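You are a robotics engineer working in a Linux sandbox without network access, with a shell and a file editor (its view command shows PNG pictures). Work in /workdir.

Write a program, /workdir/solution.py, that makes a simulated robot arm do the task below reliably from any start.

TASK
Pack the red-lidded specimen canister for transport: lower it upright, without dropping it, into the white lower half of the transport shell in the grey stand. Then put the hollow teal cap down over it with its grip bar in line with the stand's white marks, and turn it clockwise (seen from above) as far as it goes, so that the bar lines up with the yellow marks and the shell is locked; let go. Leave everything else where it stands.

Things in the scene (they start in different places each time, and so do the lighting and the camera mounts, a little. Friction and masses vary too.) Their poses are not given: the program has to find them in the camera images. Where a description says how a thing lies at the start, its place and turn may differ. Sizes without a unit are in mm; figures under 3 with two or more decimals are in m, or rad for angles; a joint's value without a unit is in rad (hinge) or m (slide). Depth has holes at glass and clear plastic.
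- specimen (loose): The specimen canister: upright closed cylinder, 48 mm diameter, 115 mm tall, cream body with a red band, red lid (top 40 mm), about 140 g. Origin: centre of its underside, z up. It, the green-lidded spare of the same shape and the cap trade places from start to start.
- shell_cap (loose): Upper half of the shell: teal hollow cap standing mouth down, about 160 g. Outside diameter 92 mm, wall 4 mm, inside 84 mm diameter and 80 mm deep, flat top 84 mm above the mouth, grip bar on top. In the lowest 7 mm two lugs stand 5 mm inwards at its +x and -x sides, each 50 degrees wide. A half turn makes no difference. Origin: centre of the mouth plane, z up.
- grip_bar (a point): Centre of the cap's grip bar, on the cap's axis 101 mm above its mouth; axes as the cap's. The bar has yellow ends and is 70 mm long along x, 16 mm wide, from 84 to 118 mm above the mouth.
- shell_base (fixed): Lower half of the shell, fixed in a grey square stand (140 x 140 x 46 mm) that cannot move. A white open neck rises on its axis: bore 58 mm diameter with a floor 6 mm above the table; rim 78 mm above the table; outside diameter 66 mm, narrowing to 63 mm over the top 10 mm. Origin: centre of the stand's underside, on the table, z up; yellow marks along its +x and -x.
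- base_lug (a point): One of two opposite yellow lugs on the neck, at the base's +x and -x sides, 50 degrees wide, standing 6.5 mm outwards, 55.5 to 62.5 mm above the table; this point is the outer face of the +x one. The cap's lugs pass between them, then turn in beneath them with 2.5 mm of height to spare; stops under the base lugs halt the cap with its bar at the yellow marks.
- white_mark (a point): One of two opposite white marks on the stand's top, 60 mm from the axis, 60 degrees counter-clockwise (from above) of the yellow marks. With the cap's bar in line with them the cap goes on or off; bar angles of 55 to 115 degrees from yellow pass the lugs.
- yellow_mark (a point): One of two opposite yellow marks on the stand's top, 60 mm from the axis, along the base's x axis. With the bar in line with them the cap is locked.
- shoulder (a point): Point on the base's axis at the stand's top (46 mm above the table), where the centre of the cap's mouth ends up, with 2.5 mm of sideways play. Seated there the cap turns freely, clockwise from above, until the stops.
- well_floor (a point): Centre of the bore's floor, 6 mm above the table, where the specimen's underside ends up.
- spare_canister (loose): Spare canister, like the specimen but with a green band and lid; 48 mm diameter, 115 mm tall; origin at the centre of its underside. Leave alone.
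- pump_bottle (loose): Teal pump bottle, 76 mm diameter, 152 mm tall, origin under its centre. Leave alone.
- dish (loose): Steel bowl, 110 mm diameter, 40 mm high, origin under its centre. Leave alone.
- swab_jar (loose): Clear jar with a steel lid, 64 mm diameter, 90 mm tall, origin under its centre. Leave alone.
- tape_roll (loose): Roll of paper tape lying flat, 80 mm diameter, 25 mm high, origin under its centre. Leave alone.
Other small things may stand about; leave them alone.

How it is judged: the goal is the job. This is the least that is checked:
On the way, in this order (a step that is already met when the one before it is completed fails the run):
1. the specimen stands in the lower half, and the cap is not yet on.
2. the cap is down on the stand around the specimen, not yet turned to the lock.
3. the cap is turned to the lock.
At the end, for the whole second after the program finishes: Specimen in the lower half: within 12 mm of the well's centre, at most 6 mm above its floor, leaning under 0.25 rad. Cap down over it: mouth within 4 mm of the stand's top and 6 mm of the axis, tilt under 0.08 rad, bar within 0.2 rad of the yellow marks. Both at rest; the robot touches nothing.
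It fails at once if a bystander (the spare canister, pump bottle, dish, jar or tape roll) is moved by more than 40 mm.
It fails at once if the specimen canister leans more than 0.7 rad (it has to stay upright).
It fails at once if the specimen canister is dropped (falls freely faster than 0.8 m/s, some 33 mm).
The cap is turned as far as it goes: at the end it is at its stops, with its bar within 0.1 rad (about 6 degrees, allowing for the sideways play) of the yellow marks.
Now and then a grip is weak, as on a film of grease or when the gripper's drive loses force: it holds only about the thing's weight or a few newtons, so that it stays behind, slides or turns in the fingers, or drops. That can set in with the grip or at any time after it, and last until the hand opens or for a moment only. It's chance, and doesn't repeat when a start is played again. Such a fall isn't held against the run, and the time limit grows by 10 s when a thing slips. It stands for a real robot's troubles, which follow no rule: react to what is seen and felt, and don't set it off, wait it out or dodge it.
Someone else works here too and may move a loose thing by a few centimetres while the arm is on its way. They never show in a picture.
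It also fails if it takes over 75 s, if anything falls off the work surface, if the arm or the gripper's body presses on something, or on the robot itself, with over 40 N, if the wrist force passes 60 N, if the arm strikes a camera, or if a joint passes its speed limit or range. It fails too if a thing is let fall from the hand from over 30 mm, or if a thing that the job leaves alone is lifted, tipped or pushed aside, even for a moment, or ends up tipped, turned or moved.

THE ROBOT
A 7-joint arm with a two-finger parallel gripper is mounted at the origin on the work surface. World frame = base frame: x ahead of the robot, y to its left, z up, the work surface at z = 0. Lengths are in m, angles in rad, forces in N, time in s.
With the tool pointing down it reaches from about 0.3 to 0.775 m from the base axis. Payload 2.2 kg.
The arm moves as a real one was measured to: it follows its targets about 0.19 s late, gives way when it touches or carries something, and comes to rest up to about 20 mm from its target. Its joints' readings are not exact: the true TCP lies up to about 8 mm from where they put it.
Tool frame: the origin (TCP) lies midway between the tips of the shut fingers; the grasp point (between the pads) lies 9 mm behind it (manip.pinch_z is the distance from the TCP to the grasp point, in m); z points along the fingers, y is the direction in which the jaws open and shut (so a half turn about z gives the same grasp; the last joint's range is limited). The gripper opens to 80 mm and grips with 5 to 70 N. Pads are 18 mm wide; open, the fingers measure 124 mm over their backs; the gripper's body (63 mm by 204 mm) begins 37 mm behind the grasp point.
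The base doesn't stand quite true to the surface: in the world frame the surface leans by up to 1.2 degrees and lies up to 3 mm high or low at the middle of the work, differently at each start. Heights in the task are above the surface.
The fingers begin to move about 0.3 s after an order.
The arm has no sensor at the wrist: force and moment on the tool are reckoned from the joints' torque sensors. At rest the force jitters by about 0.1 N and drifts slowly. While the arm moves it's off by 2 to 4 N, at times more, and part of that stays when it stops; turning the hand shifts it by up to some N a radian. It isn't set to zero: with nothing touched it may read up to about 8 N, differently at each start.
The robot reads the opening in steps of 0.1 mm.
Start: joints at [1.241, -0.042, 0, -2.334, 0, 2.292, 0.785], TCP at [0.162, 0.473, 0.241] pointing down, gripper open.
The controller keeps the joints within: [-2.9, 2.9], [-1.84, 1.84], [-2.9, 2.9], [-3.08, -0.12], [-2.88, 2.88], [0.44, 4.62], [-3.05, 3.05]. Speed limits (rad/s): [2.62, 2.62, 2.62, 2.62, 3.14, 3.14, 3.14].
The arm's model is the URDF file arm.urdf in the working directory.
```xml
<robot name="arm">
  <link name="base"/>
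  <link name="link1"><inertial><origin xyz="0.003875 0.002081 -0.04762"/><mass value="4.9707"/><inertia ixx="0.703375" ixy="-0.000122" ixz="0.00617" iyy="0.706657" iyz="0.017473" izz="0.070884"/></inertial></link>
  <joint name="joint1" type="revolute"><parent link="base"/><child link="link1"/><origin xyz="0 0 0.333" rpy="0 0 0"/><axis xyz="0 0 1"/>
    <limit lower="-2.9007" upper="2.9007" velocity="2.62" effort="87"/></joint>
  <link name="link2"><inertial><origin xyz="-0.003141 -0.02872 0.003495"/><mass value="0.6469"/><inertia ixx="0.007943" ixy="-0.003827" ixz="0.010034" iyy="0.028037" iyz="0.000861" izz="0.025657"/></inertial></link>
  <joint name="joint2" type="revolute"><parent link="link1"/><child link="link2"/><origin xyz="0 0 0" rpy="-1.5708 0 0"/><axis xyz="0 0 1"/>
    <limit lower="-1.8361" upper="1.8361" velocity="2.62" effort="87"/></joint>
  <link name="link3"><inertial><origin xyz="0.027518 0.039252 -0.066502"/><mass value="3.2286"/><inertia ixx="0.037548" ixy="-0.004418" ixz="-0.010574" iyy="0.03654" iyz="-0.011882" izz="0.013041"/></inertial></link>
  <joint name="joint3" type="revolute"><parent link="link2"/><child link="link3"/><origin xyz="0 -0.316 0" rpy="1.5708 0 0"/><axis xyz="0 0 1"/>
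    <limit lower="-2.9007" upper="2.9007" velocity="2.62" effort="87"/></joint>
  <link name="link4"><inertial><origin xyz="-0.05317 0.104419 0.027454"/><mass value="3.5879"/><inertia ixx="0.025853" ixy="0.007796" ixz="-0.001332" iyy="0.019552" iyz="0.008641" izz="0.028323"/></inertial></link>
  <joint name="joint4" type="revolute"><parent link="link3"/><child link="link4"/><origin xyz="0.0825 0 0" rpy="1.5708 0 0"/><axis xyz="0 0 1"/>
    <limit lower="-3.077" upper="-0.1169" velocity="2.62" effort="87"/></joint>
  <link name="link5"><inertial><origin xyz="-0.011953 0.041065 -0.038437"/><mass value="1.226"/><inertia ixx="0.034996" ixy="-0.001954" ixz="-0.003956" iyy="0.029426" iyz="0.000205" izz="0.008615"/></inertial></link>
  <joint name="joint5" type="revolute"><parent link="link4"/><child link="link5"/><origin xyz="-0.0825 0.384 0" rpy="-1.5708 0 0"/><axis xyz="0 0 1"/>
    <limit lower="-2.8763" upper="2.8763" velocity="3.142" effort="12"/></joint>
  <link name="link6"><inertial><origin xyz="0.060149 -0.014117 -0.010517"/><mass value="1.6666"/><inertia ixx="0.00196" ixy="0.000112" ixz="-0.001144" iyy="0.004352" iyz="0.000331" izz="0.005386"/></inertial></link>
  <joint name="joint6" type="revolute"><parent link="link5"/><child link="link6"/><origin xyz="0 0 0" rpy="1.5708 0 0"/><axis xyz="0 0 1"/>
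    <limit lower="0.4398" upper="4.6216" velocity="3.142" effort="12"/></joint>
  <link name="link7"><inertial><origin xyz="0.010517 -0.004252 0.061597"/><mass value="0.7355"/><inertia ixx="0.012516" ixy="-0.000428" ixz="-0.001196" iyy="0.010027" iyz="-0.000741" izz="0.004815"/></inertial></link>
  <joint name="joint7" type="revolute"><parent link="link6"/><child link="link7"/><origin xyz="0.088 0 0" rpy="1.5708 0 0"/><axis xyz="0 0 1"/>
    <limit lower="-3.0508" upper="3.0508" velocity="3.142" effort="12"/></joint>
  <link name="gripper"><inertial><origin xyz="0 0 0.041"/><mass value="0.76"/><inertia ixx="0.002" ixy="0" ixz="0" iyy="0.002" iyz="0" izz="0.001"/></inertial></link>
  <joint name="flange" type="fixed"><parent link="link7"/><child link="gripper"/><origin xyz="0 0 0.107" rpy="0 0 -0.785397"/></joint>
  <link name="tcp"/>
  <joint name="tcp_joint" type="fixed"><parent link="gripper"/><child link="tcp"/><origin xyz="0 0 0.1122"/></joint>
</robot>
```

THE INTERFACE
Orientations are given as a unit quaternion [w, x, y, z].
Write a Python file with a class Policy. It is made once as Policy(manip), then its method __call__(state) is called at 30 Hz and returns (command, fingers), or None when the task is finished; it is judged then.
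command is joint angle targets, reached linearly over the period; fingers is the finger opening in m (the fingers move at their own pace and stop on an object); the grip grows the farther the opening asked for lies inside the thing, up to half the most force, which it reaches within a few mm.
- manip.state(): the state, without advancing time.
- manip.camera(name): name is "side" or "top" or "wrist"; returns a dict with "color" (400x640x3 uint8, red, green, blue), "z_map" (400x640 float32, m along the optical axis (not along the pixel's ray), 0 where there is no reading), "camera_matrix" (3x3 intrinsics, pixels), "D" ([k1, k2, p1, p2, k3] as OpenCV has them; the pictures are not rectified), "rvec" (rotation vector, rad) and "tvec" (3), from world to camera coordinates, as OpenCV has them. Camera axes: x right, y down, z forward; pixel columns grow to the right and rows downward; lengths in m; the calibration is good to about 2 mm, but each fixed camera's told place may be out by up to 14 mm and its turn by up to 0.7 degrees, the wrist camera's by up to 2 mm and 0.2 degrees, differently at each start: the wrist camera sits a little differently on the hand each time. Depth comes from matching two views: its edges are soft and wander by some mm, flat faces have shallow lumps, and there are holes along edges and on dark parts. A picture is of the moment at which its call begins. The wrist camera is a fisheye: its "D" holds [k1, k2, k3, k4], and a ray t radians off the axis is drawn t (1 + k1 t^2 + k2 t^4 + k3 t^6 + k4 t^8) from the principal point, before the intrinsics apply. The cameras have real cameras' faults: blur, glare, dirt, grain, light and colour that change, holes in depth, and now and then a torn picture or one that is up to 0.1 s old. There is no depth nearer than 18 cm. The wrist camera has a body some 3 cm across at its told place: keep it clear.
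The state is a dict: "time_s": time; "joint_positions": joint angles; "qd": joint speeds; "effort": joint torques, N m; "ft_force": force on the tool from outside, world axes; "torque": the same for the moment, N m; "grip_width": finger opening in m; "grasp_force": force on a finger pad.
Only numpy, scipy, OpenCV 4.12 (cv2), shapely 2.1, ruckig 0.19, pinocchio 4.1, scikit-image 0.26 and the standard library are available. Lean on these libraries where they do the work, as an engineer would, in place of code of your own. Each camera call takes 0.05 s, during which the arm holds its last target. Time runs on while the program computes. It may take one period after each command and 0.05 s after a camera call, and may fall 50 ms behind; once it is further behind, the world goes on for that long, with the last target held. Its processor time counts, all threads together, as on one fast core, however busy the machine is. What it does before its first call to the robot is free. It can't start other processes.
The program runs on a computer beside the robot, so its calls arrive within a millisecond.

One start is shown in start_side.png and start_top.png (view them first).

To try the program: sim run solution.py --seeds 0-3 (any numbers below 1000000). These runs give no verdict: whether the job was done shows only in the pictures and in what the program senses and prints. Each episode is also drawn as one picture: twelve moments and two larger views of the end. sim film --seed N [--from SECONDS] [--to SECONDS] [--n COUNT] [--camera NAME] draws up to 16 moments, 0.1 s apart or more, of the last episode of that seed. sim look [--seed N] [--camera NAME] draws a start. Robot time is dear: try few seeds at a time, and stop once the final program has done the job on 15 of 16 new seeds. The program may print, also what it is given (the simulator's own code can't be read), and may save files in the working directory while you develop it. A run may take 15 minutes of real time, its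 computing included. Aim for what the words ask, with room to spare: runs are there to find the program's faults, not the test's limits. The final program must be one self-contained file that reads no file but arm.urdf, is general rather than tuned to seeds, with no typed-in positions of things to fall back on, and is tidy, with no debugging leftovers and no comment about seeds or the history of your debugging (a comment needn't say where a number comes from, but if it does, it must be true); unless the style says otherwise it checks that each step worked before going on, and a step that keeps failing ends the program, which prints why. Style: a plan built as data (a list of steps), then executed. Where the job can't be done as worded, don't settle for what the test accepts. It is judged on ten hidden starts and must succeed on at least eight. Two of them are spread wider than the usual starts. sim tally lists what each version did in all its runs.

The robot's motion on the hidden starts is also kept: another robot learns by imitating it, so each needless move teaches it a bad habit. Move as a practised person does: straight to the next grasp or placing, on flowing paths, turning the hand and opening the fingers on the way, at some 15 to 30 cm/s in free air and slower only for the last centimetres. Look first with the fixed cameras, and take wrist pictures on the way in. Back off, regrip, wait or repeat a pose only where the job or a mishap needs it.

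View /workdir/start_side.png

View /workdir/start_top.png

```bash
cd /workdir; ls -la; sim --help; sim run --help; sim look --help; sim film --help; nproc; python3 -V
```

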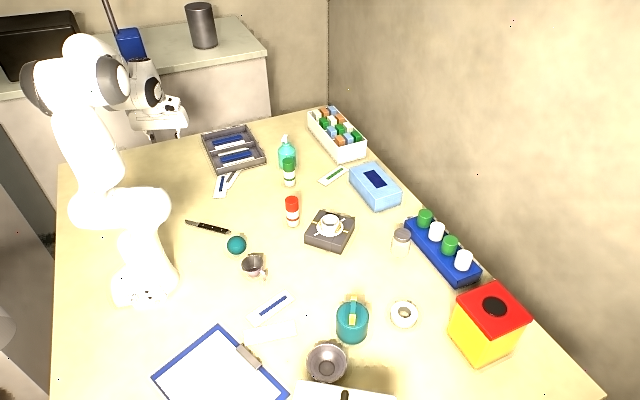

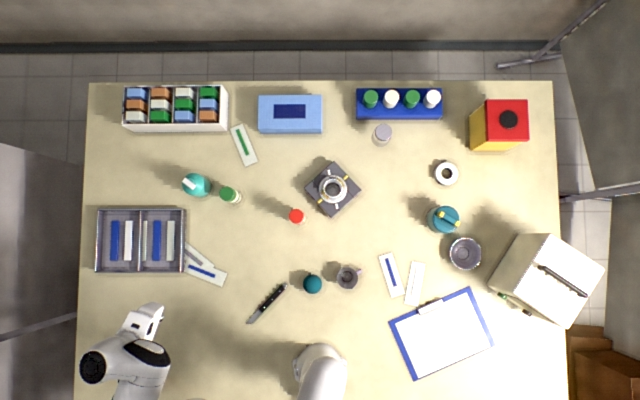

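```text
total 568
drwxr-xr-x  3 agent agent   4096 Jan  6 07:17 .
drwxr-xr-x 23 root  root    4096 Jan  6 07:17 ..
-rw-r--r--  1 agent agent   3568 Jan  1  1970 arm.urdf
drwxr-xr-x  2 agent agent   4096 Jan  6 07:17 pics
-rw-r--r--  1 agent agent 261629 Jan  1  1970 start_side.png
-rw-r--r--  1 agent agent 300261 Jan  1  1970 start_top.png
usage: sim [-h] {run,look,film,tally} ...

positional arguments:
  {run,look,film,tally}

options:
  -h, --help            show this help message and exit
usage: sim run [-h] [--seeds SEEDS] [--film] program

positional arguments:
  program

options:
  -h, --help     show this help message and exit
  --seeds SEEDS
  --film
usage: sim look [-h] [--seed SEED] [--camera CAMERA]

options:
  -h, --help       show this help message and exit
  --seed SEED
  --camera CAMERA
usage: sim film [-h] [--seed SEED] [--from START] [--to STOP] [--n N]
                [--camera CAMERA]

options:
  -h, --help       show this help message and exit
  --seed SEED
  --from START
  --to STOP
  --n N
  --camera CAMERA
4
Python 3.13.15
```

```bash
cd /workdir; mkdir -p data; cat > probe0.py <<'E'
import numpy as np, pickle, os, time
class Policy:
    def __init__(s, manip):
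        s.m=manip
        print([a for a in dir(manip) if not a.startswith('_')], manip.pinch_z)
    def __call__(s, st):
        d={n:s.m.camera(n) for n in ('top','side','wrist')}
        d['st']=st
        k=len([f for f in os.listdir('data') if f.startswith('s')])
        pickle.dump(d,open(f'data/s{k}.pkl','wb'))
        if k==0:
            print(st)
            for n in ('top','side','wrist'): print(n,{a:b for a,b in d[n].items() if a not in('color','z_map')})
        return None
E
sim run probe0.py --seeds 0-7; ls data pics; sim tally
```

```text
seed 0: ran (1.45 s)
  peaks (forces smoothed over 0.04 s; joint_speed as a share of its limit): {'wrist_N': 0.04, 'joint_speed': 0.0}
  printed:
    ['Unreachable', 'camera', 'pinch_z', 'state'] 0.0088
seed 1: ran (1.45 s)
  peaks (forces smoothed over 0.04 s; joint_speed as a share of its limit): {'wrist_N': 0.05, 'joint_speed': 0.0}
  printed:
    ['Unreachable', 'camera', 'pinch_z', 'state'] 0.0088
    {'time_s': 0.0, 'joint_positions': array([ 1.24092451e+00, -3.75891134e-02,  1.00736226e-04, -2.33352076e+00,
           -1.08700078e-05,  2.29250256e+00,  7.85398695e-01]), 'qd': array([-0.00077353,  0.00024658,  0.00114451,  0.00093877,  0.00053507,
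            0.00083066,  0.0005137 ]), 'effort': array([-1.88881061e-02, -2.76903843e+01, -4.77512467e-02,  2.24044803e+01,
            4.16103593e-01,  2.89438513e+00, -1.83682026e-01]), 'ft_force': array([-0.4424838 , -3.13856119, -0.65141831]), 'torque': array([-0.12404881,  0.02893211, -0.11652027]), 'grasp_force': 0.0, 'grip_width': 0.080514}
    top {'camera_matrix': array([[391.97,   0.  , 324.31],
           [  0.  , 391.51, 203.04],
           [  0.  ,   0.  ,   1.  ]]), 'D': array([-5.293e-02,  5.821e-02,  7.000e-05,  2.400e-04, -1.911e-02]), 'rvec': array([ 2.14507988, -2.18905368,  0.10149858]), 'tvec': array([-0.01020932,  0.56365187,  1.31085309])}
    side {'camera_matrix': array([[409.2,   0. , 322.6],
           [  0. , 409.2, 213.4],
           [  0. ,   0. ,   1. ]]), 'D': array([0.0384, 0.    , 0.    , 0.    , 0.    ]), 'rvec': array([ 2.29761012, -0.52143068,  0.16755146]), 'tvec': array([-0.5283314 ,  0.21082565,  1.33355471])}
    wrist {'camera_matrix': array([[419.3,   0. , 319.5],
           [  0. , 419. , 199.5],
           [  0. ,   0. ,   1. ]]), 'D': array([-0.012,  0.   ,  0.   ,  0.   ]), 'rvec': array([-2.72759316,  0.45335733,  0.08657149]), 'tvec': array([-0.017788  ,  0.41589165,  0.52258196])}
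seed 2: ran (1.45 s)
  peaks (forces smoothed over 0.04 s; joint_speed as a share of its limit): {'wrist_N': 0.03, 'joint_speed': 0.0}
  printed:
    ['Unreachable', 'camera', 'pinch_z', 'state'] 0.0088
seed 3: ran (1.45 s)
  peaks (forces smoothed over 0.04 s; joint_speed as a share of its limit): {'wrist_N': 0.04, 'joint_speed': 0.0}
  printed:
    ['Unreachable', 'camera', 'pinch_z', 'state'] 0.0088
seed 4: ran (1.45 s)
  peaks (forces smoothed over 0.04 s; joint_speed as a share of its limit): {'wrist_N': 0.04, 'joint_speed': 0.0}
  printed:
    ['Unreachable', 'camera', 'pinch_z', 'state'] 0.0088
seed 5: ran (1.45 s)
  peaks (forces smoothed over 0.04 s; joint_speed as a share of its limit): {'wrist_N': 0.04, 'joint_speed': 0.0}
  printed:
    ['Unreachable', 'camera', 'pinch_z', 'state'] 0.0088
seed 6: ran (1.45 s)
  peaks (forces smoothed over 0.04 s; joint_speed as a share of its limit): {'wrist_N': 0.05, 'joint_speed': 0.0}
  printed:
    ['Unreachable', 'camera', 'pinch_z', 'state'] 0.0088
seed 7: ran (1.45 s)
  peaks (forces smoothed over 0.04 s; joint_speed as a share of its limit): {'wrist_N': 0.03, 'joint_speed': 0.0}
  printed:
    ['Unreachable', 'camera', 'pinch_z', 'state'] 0.0088
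8 run
data:
s0.pkl
s1.pkl
s2.pkl
s3.pkl
s4.pkl
s5.pkl
s6.pkl
s7.pkl

pics:
version 1, probe0.py: 8 runs, on seeds 0-7; peak wrist force 0 N, highest fall 0 mm, largest shift of a thing to be left alone 0 mm
The program as it stands hasn't run.
```

```bash
cd /workdir; cat > v.py <<'E'
import pickle,cv2,numpy as np
D=[pickle.load(open(f'data/s{k}.pkl','rb')) for k in range(8)]
for n in('top','side','wrist'):
    im=[d[n]['color'][...,::-1] for d in D]
    cv2.imwrite(f'pics/all_{n}.png',np.vstack([np.hstack(im[i:i+2]) for i in range(0,8,2)]))
    for d in D:
        R=cv2.Rodrigues(d[n]['rvec'])[0];print(n,(-R.T@d[n]['tvec']).round(3),R[2].round(3),R[0].round(3))
E
python3 v.py
```

View /workdir/pics/all_top.png

View /workdir/pics/all_side.png

View /workdir/pics/all_wrist.png

```text
top [ 0.43  -0.029  1.36 ] [ 0.1    0.005 -0.995] [-0.02  -1.    -0.007]
top [ 0.421 -0.036  1.371] [ 0.119 -0.007 -0.993] [ 0.013 -1.     0.008]
top [ 0.411 -0.041  1.367] [ 0.104  0.01  -0.994] [ 0.024 -1.    -0.008]
top [ 0.435 -0.059  1.346] [ 0.107  0.009 -0.994] [-0.013 -1.    -0.01 ]
top [ 0.422 -0.044  1.347] [ 0.104 -0.001 -0.995] [-0.022 -1.    -0.002]
top [ 0.426 -0.04   1.363] [ 0.107  0.011 -0.994] [ 0.007 -1.    -0.011]
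top [ 0.464 -0.05   1.36 ] [ 0.082 -0.002 -0.997] [ 0.016 -1.     0.004]
top [ 0.389 -0.066  1.344] [ 0.135  0.032 -0.99 ] [ 0.034 -0.999 -0.027]
side [ 0.182 -0.964  1.067] [ 0.273  0.657 -0.703] [ 0.908 -0.417 -0.037]
side [ 0.159 -0.972  1.068] [ 0.302  0.655 -0.692] [ 0.912 -0.41   0.01 ]
side [ 0.124 -0.953  1.033] [ 0.316  0.655 -0.687] [ 0.912 -0.41   0.029]
side [ 0.165 -0.991  1.037] [ 0.283  0.676 -0.681] [ 0.92  -0.391 -0.006]
side [ 0.144 -0.988  1.053] [ 0.294  0.679 -0.672] [ 0.907 -0.419 -0.027]
side [ 0.193 -0.992  1.085] [ 0.244  0.668 -0.703] [ 0.934 -0.357 -0.015]
side [ 0.177 -0.975  1.069] [ 0.278  0.671 -0.688] [ 0.929 -0.371  0.014]
side [ 0.135 -0.996  1.052] [ 0.282  0.677 -0.679] [ 0.915 -0.402 -0.02 ]
wrist [0.204 0.543 0.331] [-0.12  -0.351 -0.929] [ 0.946 -0.323  0.   ]
wrist [0.204 0.543 0.331] [-0.12  -0.351 -0.929] [ 0.946 -0.323  0.   ]
wrist [0.204 0.543 0.331] [-0.12  -0.351 -0.929] [ 0.946 -0.323  0.   ]
wrist [0.204 0.543 0.331] [-0.12  -0.351 -0.929] [ 0.946 -0.323  0.   ]
wrist [0.204 0.543 0.331] [-0.12  -0.351 -0.929] [ 0.946 -0.323  0.   ]
wrist [0.204 0.543 0.331] [-0.12  -0.351 -0.929] [ 0.946 -0.323  0.   ]
wrist [0.204 0.543 0.331] [-0.12  -0.351 -0.929] [ 0.946 -0.323  0.   ]
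wrist [0.204 0.543 0.331] [-0.12  -0.351 -0.929] [ 0.946 -0.323  0.   ]
```

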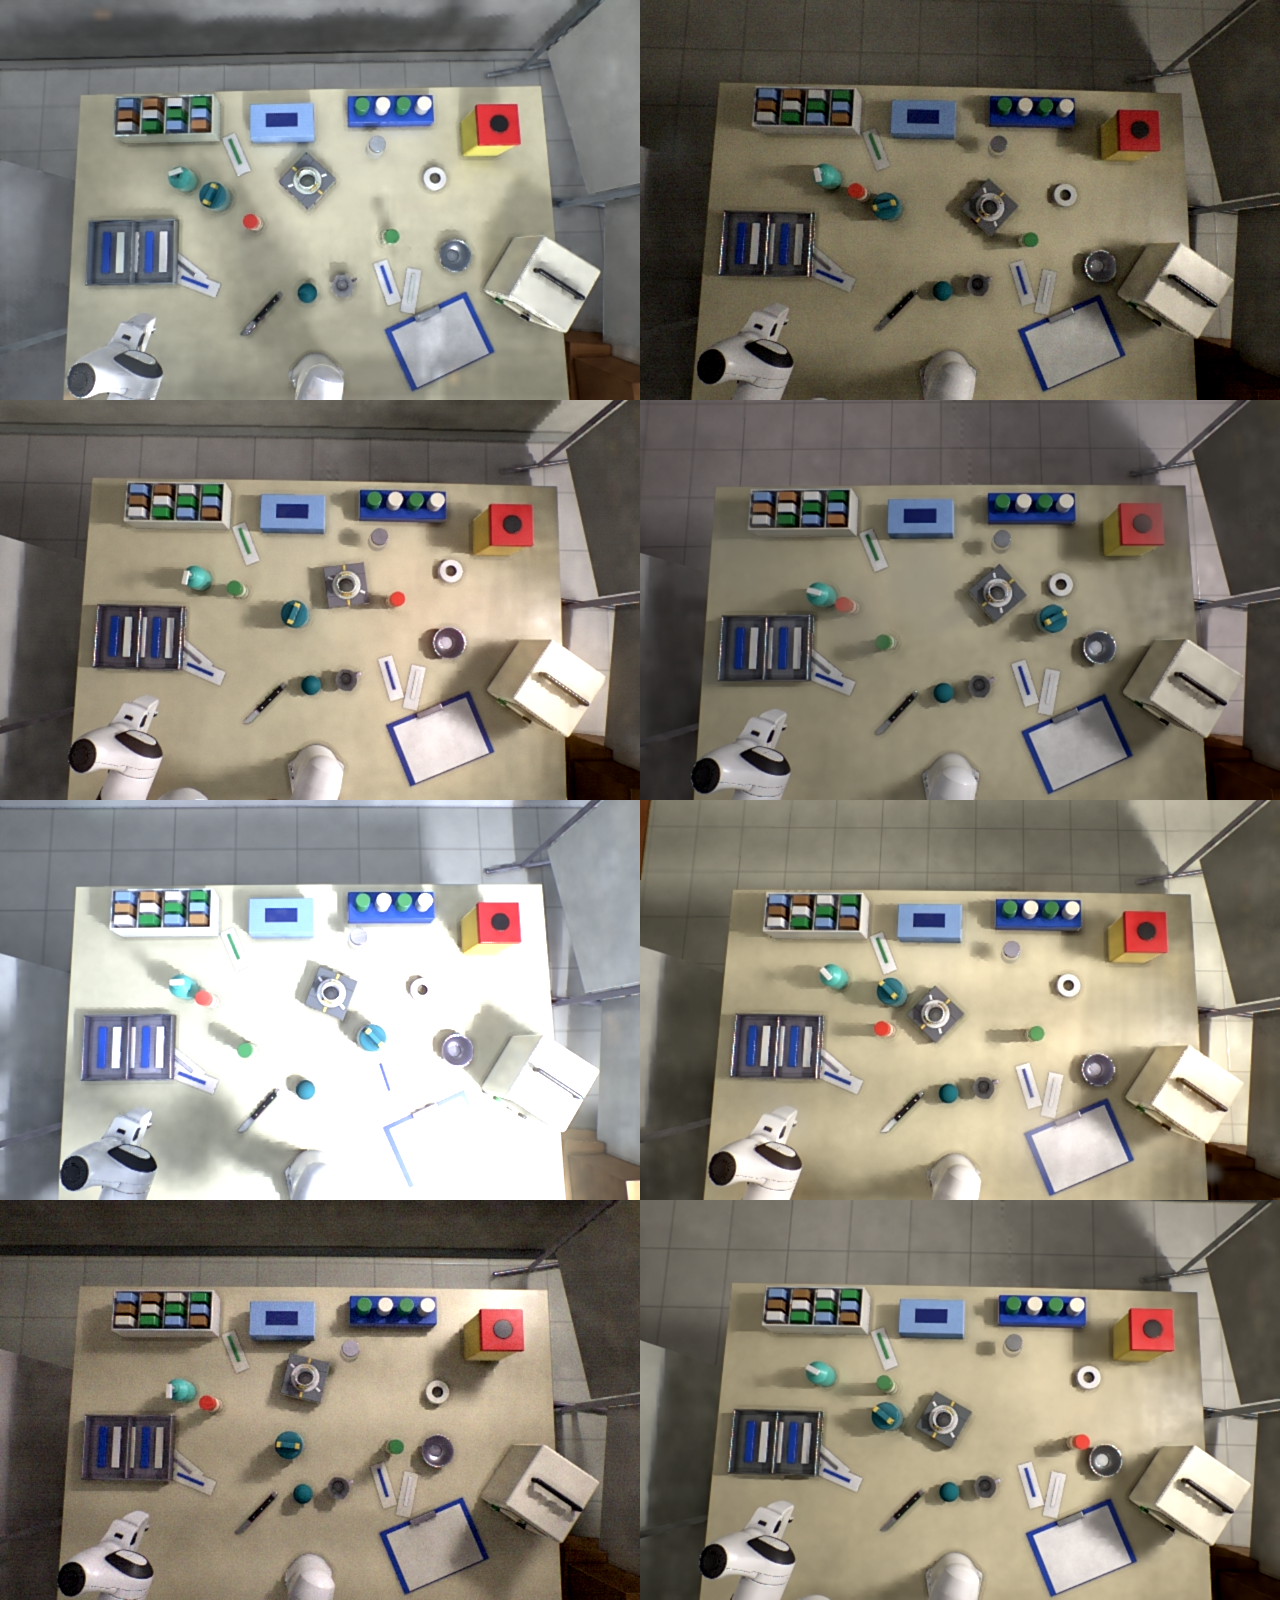

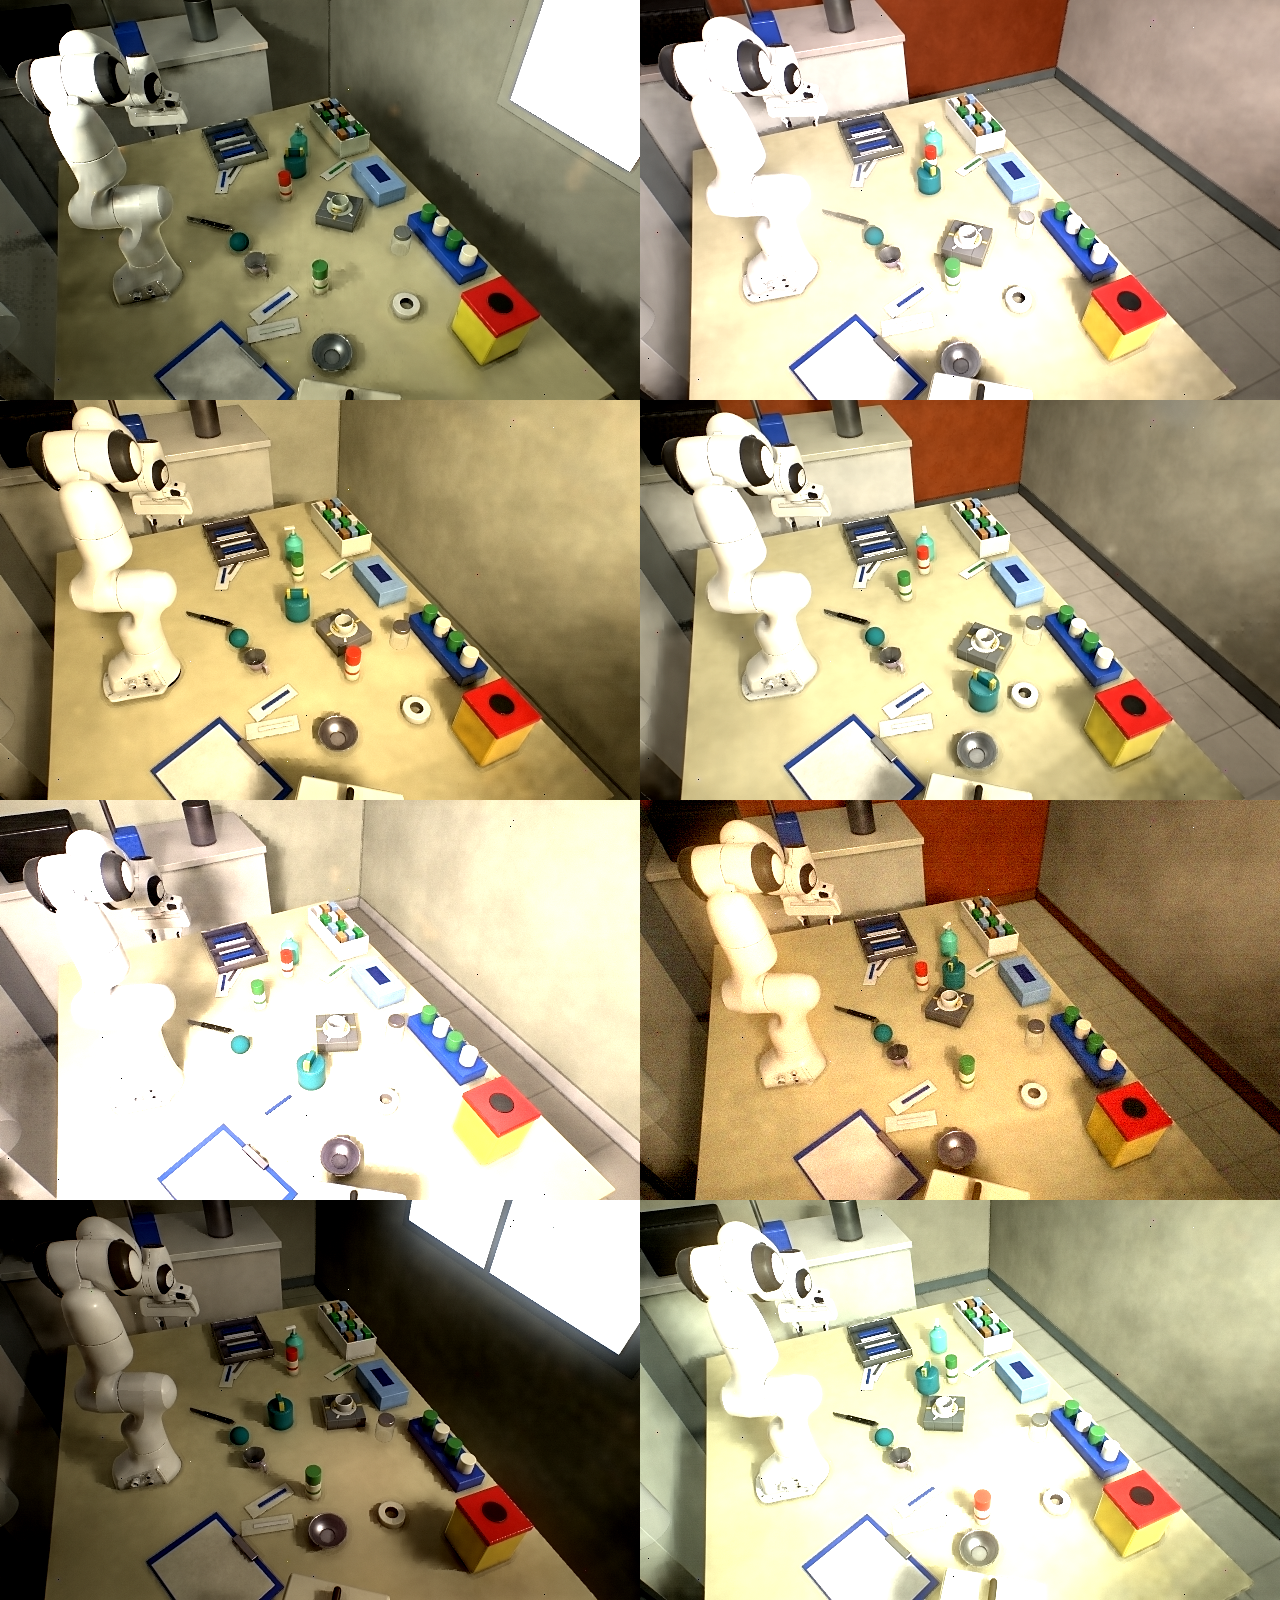

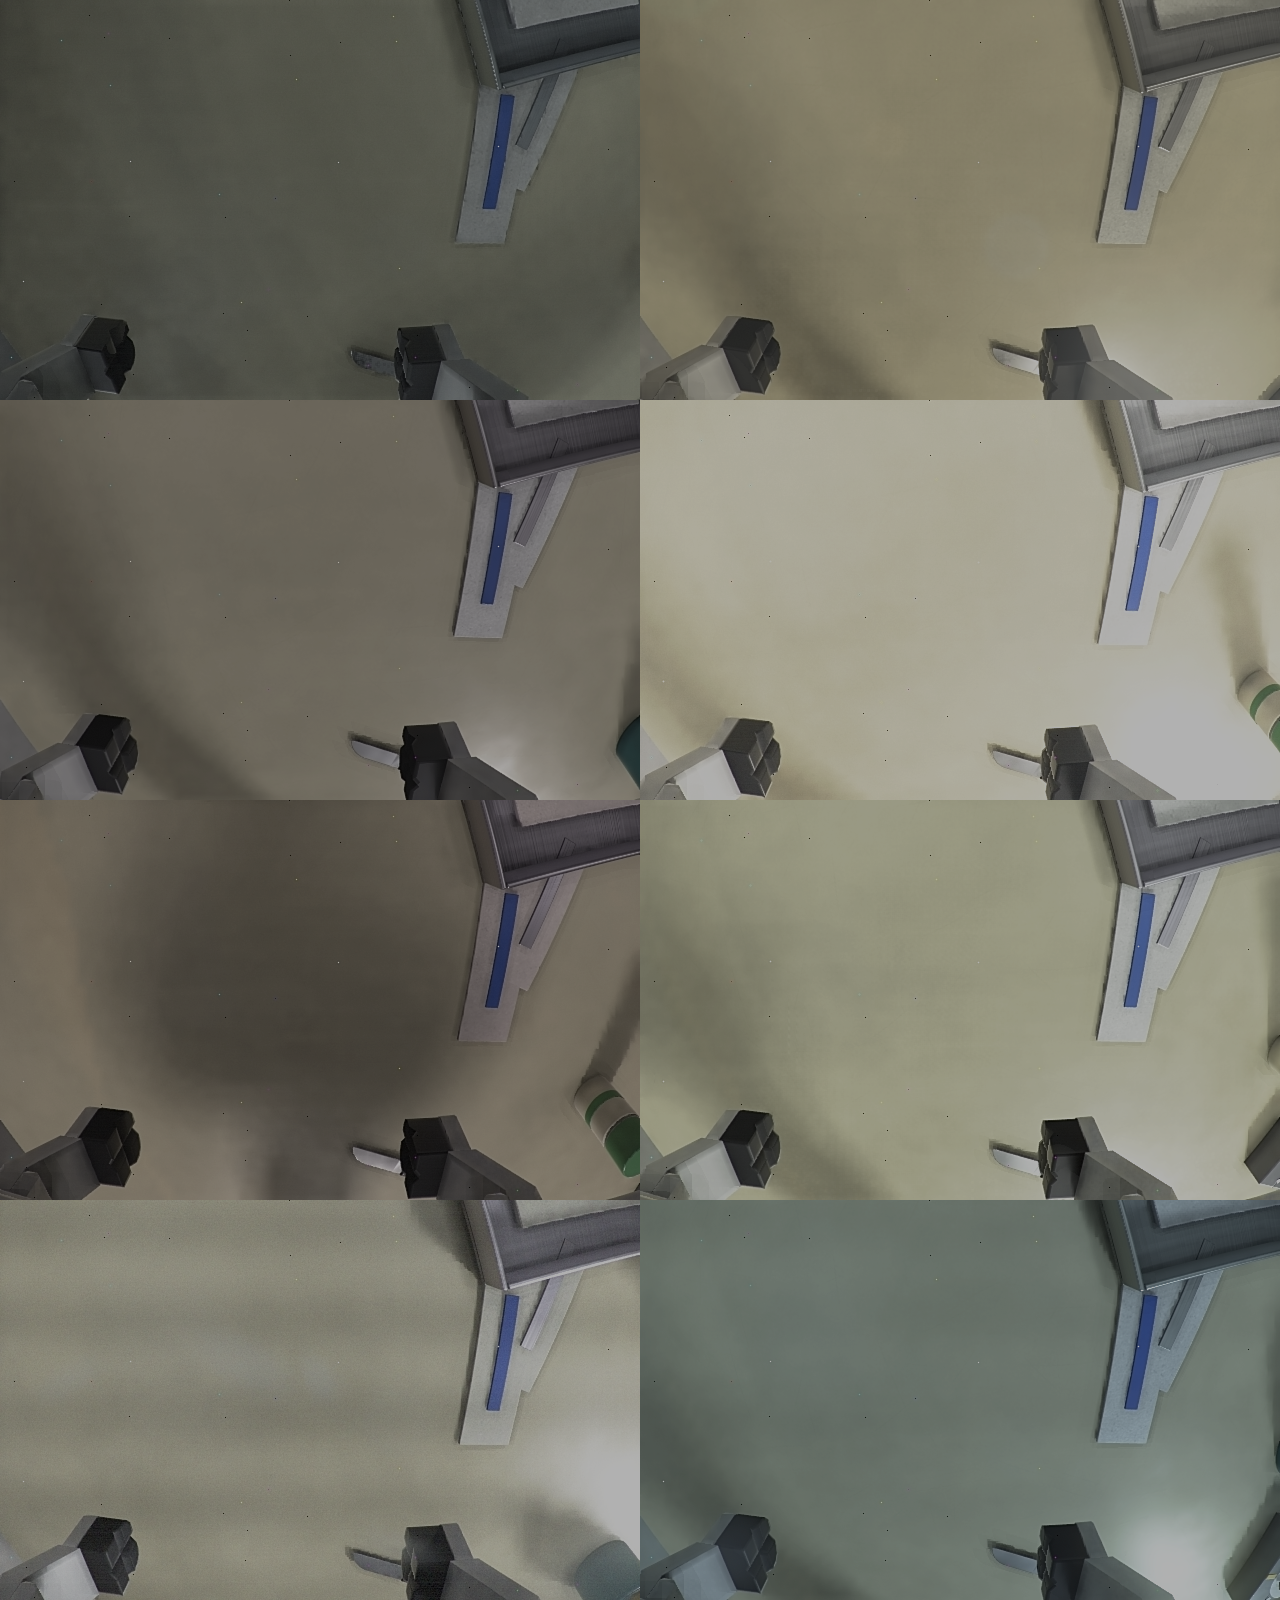

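```bash
cd /workdir; cat > v2.py <<'E'
import pickle,cv2,numpy as np, pinocchio as pin
np.set_printoptions(precision=4,suppress=True)
D=[pickle.load(open(f'data/s{k}.pkl','rb')) for k in range(8)]
m=pin.buildModelFromUrdf('arm.urdf');dd=m.createData();f=m.getFrameId('tcp')
def cloud(c,fish):
    v,u=np.mgrid[:400,:640];p=np.stack([u,v],-1).reshape(-1,1,2).astype(np.float64)
    n=(cv2.fisheye.undistortPoints if fish else cv2.undistortPoints)(p,c['camera_matrix'],c['D']).reshape(400,640,2)
    P=np.dstack([n,np.ones((400,640))])*c['z_map'][...,None]
    R=cv2.Rodrigues(c['rvec'])[0];return (P-c['tvec'])@R
out=[]
for k,d in enumerate(D):
    pin.framesForwardKinematics(m,dd,d['st']['joint_positions']);T=dd.oMf[f]
    c=d['wrist'];R=cv2.Rodrigues(c['rvec'])[0];C=pin.SE3(R.T,-R.T@c['tvec'])
    X=T.inverse()*C
    if k<2:print(T,X)
    row=[]
    for n in('top','side','wrist'):
        P=cloud(d[n],n=='wrist');ok=d[n]['z_map']>0
        s=ok&(abs(P[...,2])<.04)&(P[...,0]>.1)&(P[...,0]<.8)&(abs(P[...,1])<.6)
        Q=P[s];A=np.c_[Q[:,0]-.5,Q[:,1],np.ones(len(Q))];w=np.ones(len(Q),bool)
        for i in range(8):
            co=np.linalg.lstsq(A[w],Q[w,2],rcond=None)[0];r=Q[:,2]-A@co;w=abs(r)<2.5*r[w].std()
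        print(k,n,co,r[w].std().round(4),ok.mean().round(2))
        h=P[...,2]-((P[...,0]-.5)*co[0]+P[...,1]*co[1]+co[2])
        im=cv2.applyColorMap(np.clip((h+.02)/.18*255,0,255).astype('u1'),cv2.COLORMAP_TURBO);im[~ok]=0
        if n=='top': row+= [cv2.resize(im[120:320,160:480],None,fx=2,fy=2,interpolation=0),cv2.resize(d[n]['color'][120:320,160:480,::-1],None,fx=2,fy=2,interpolation=0)]
        if n=='side': row.append(im)
    out.append(np.hstack(row))
cv2.imwrite('pics/d.png',np.vstack([out[i] for i in(1,3,4,7)]))
E
python3 v2.py
```

View /workdir/pics/d.png

```text
  R =
   0.323819    0.946118 -0.00110607
   0.946113   -0.323821  -0.0032458
-0.00342908 4.58553e-06   -0.999994
  p = 0.161886 0.472984 0.239438
   R =
 0.000447456    -0.929802    -0.368059
           1  0.000234926  0.000622239
-0.000492093    -0.368059     0.929802
  p =  0.0799493  0.0173632 -0.0916836

0 top [-0.022   0.0091 -0.0081] 0.0043 0.93
0 side [-0.0268 -0.0035 -0.0101] 0.0041 0.86
0 wrist [-0.0033  0.0124  0.0039] 0.0008 0.87
  R =
   0.323835    0.946113   -0.001092
   0.946108   -0.323837 -0.00321383
-0.00339428 7.59849e-06   -0.999994
  p = 0.161895 0.472983 0.239453
   R =
  0.00043984      -0.9298    -0.368064
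           1  0.000229025  0.000616447
-0.000488876    -0.368065       0.9298
  p =  0.0799484  0.0173669 -0.0916806

1 top [0.0066 0.0161 0.0141] 0.0042 0.91
1 side [0.0081 0.0182 0.0035] 0.0042 0.85
1 wrist [0.0195 0.0272 0.0024] 0.0008 0.88
2 top [ 0.0149 -0.0019  0.0034] 0.0044 0.93
2 side [ 0.0186 -0.0057 -0.0105] 0.0042 0.89
2 wrist [ 0.0325  0.019  -0.0014] 0.0008 0.87
3 top [-0.006   0.013   0.0077] 0.0041 0.93
3 side [-0.0145  0.0167 -0.0004] 0.0042 0.87
3 wrist [0.0109 0.0253 0.0038] 0.0008 0.68
4 top [-0.0042  0.0175 -0.0071] 0.0042 0.89
4 side [-0.0028  0.0215  0.007 ] 0.0042 0.85
4 wrist [0.0148 0.031  0.0011] 0.0008 0.85
5 top [-0.0187 -0.0021 -0.0042] 0.0044 0.92
5 side [-0.0235  0.0009  0.0077] 0.0043 0.85
5 wrist [0.0013 0.0094 0.003 ] 0.0008 0.86
6 top [-0.0157 -0.0048  0.0142] 0.0043 0.91
6 side [-0.0094  0.002   0.0072] 0.0043 0.83
6 wrist [-0.0013  0.0167  0.0079] 0.0008 0.87
7 top [0.0143 0.0151 0.0023] 0.0042 0.93
7 side [0.0031 0.0163 0.0082] 0.0041 0.85
7 wrist [0.0232 0.0283 0.0061] 0.0008 0.86
```

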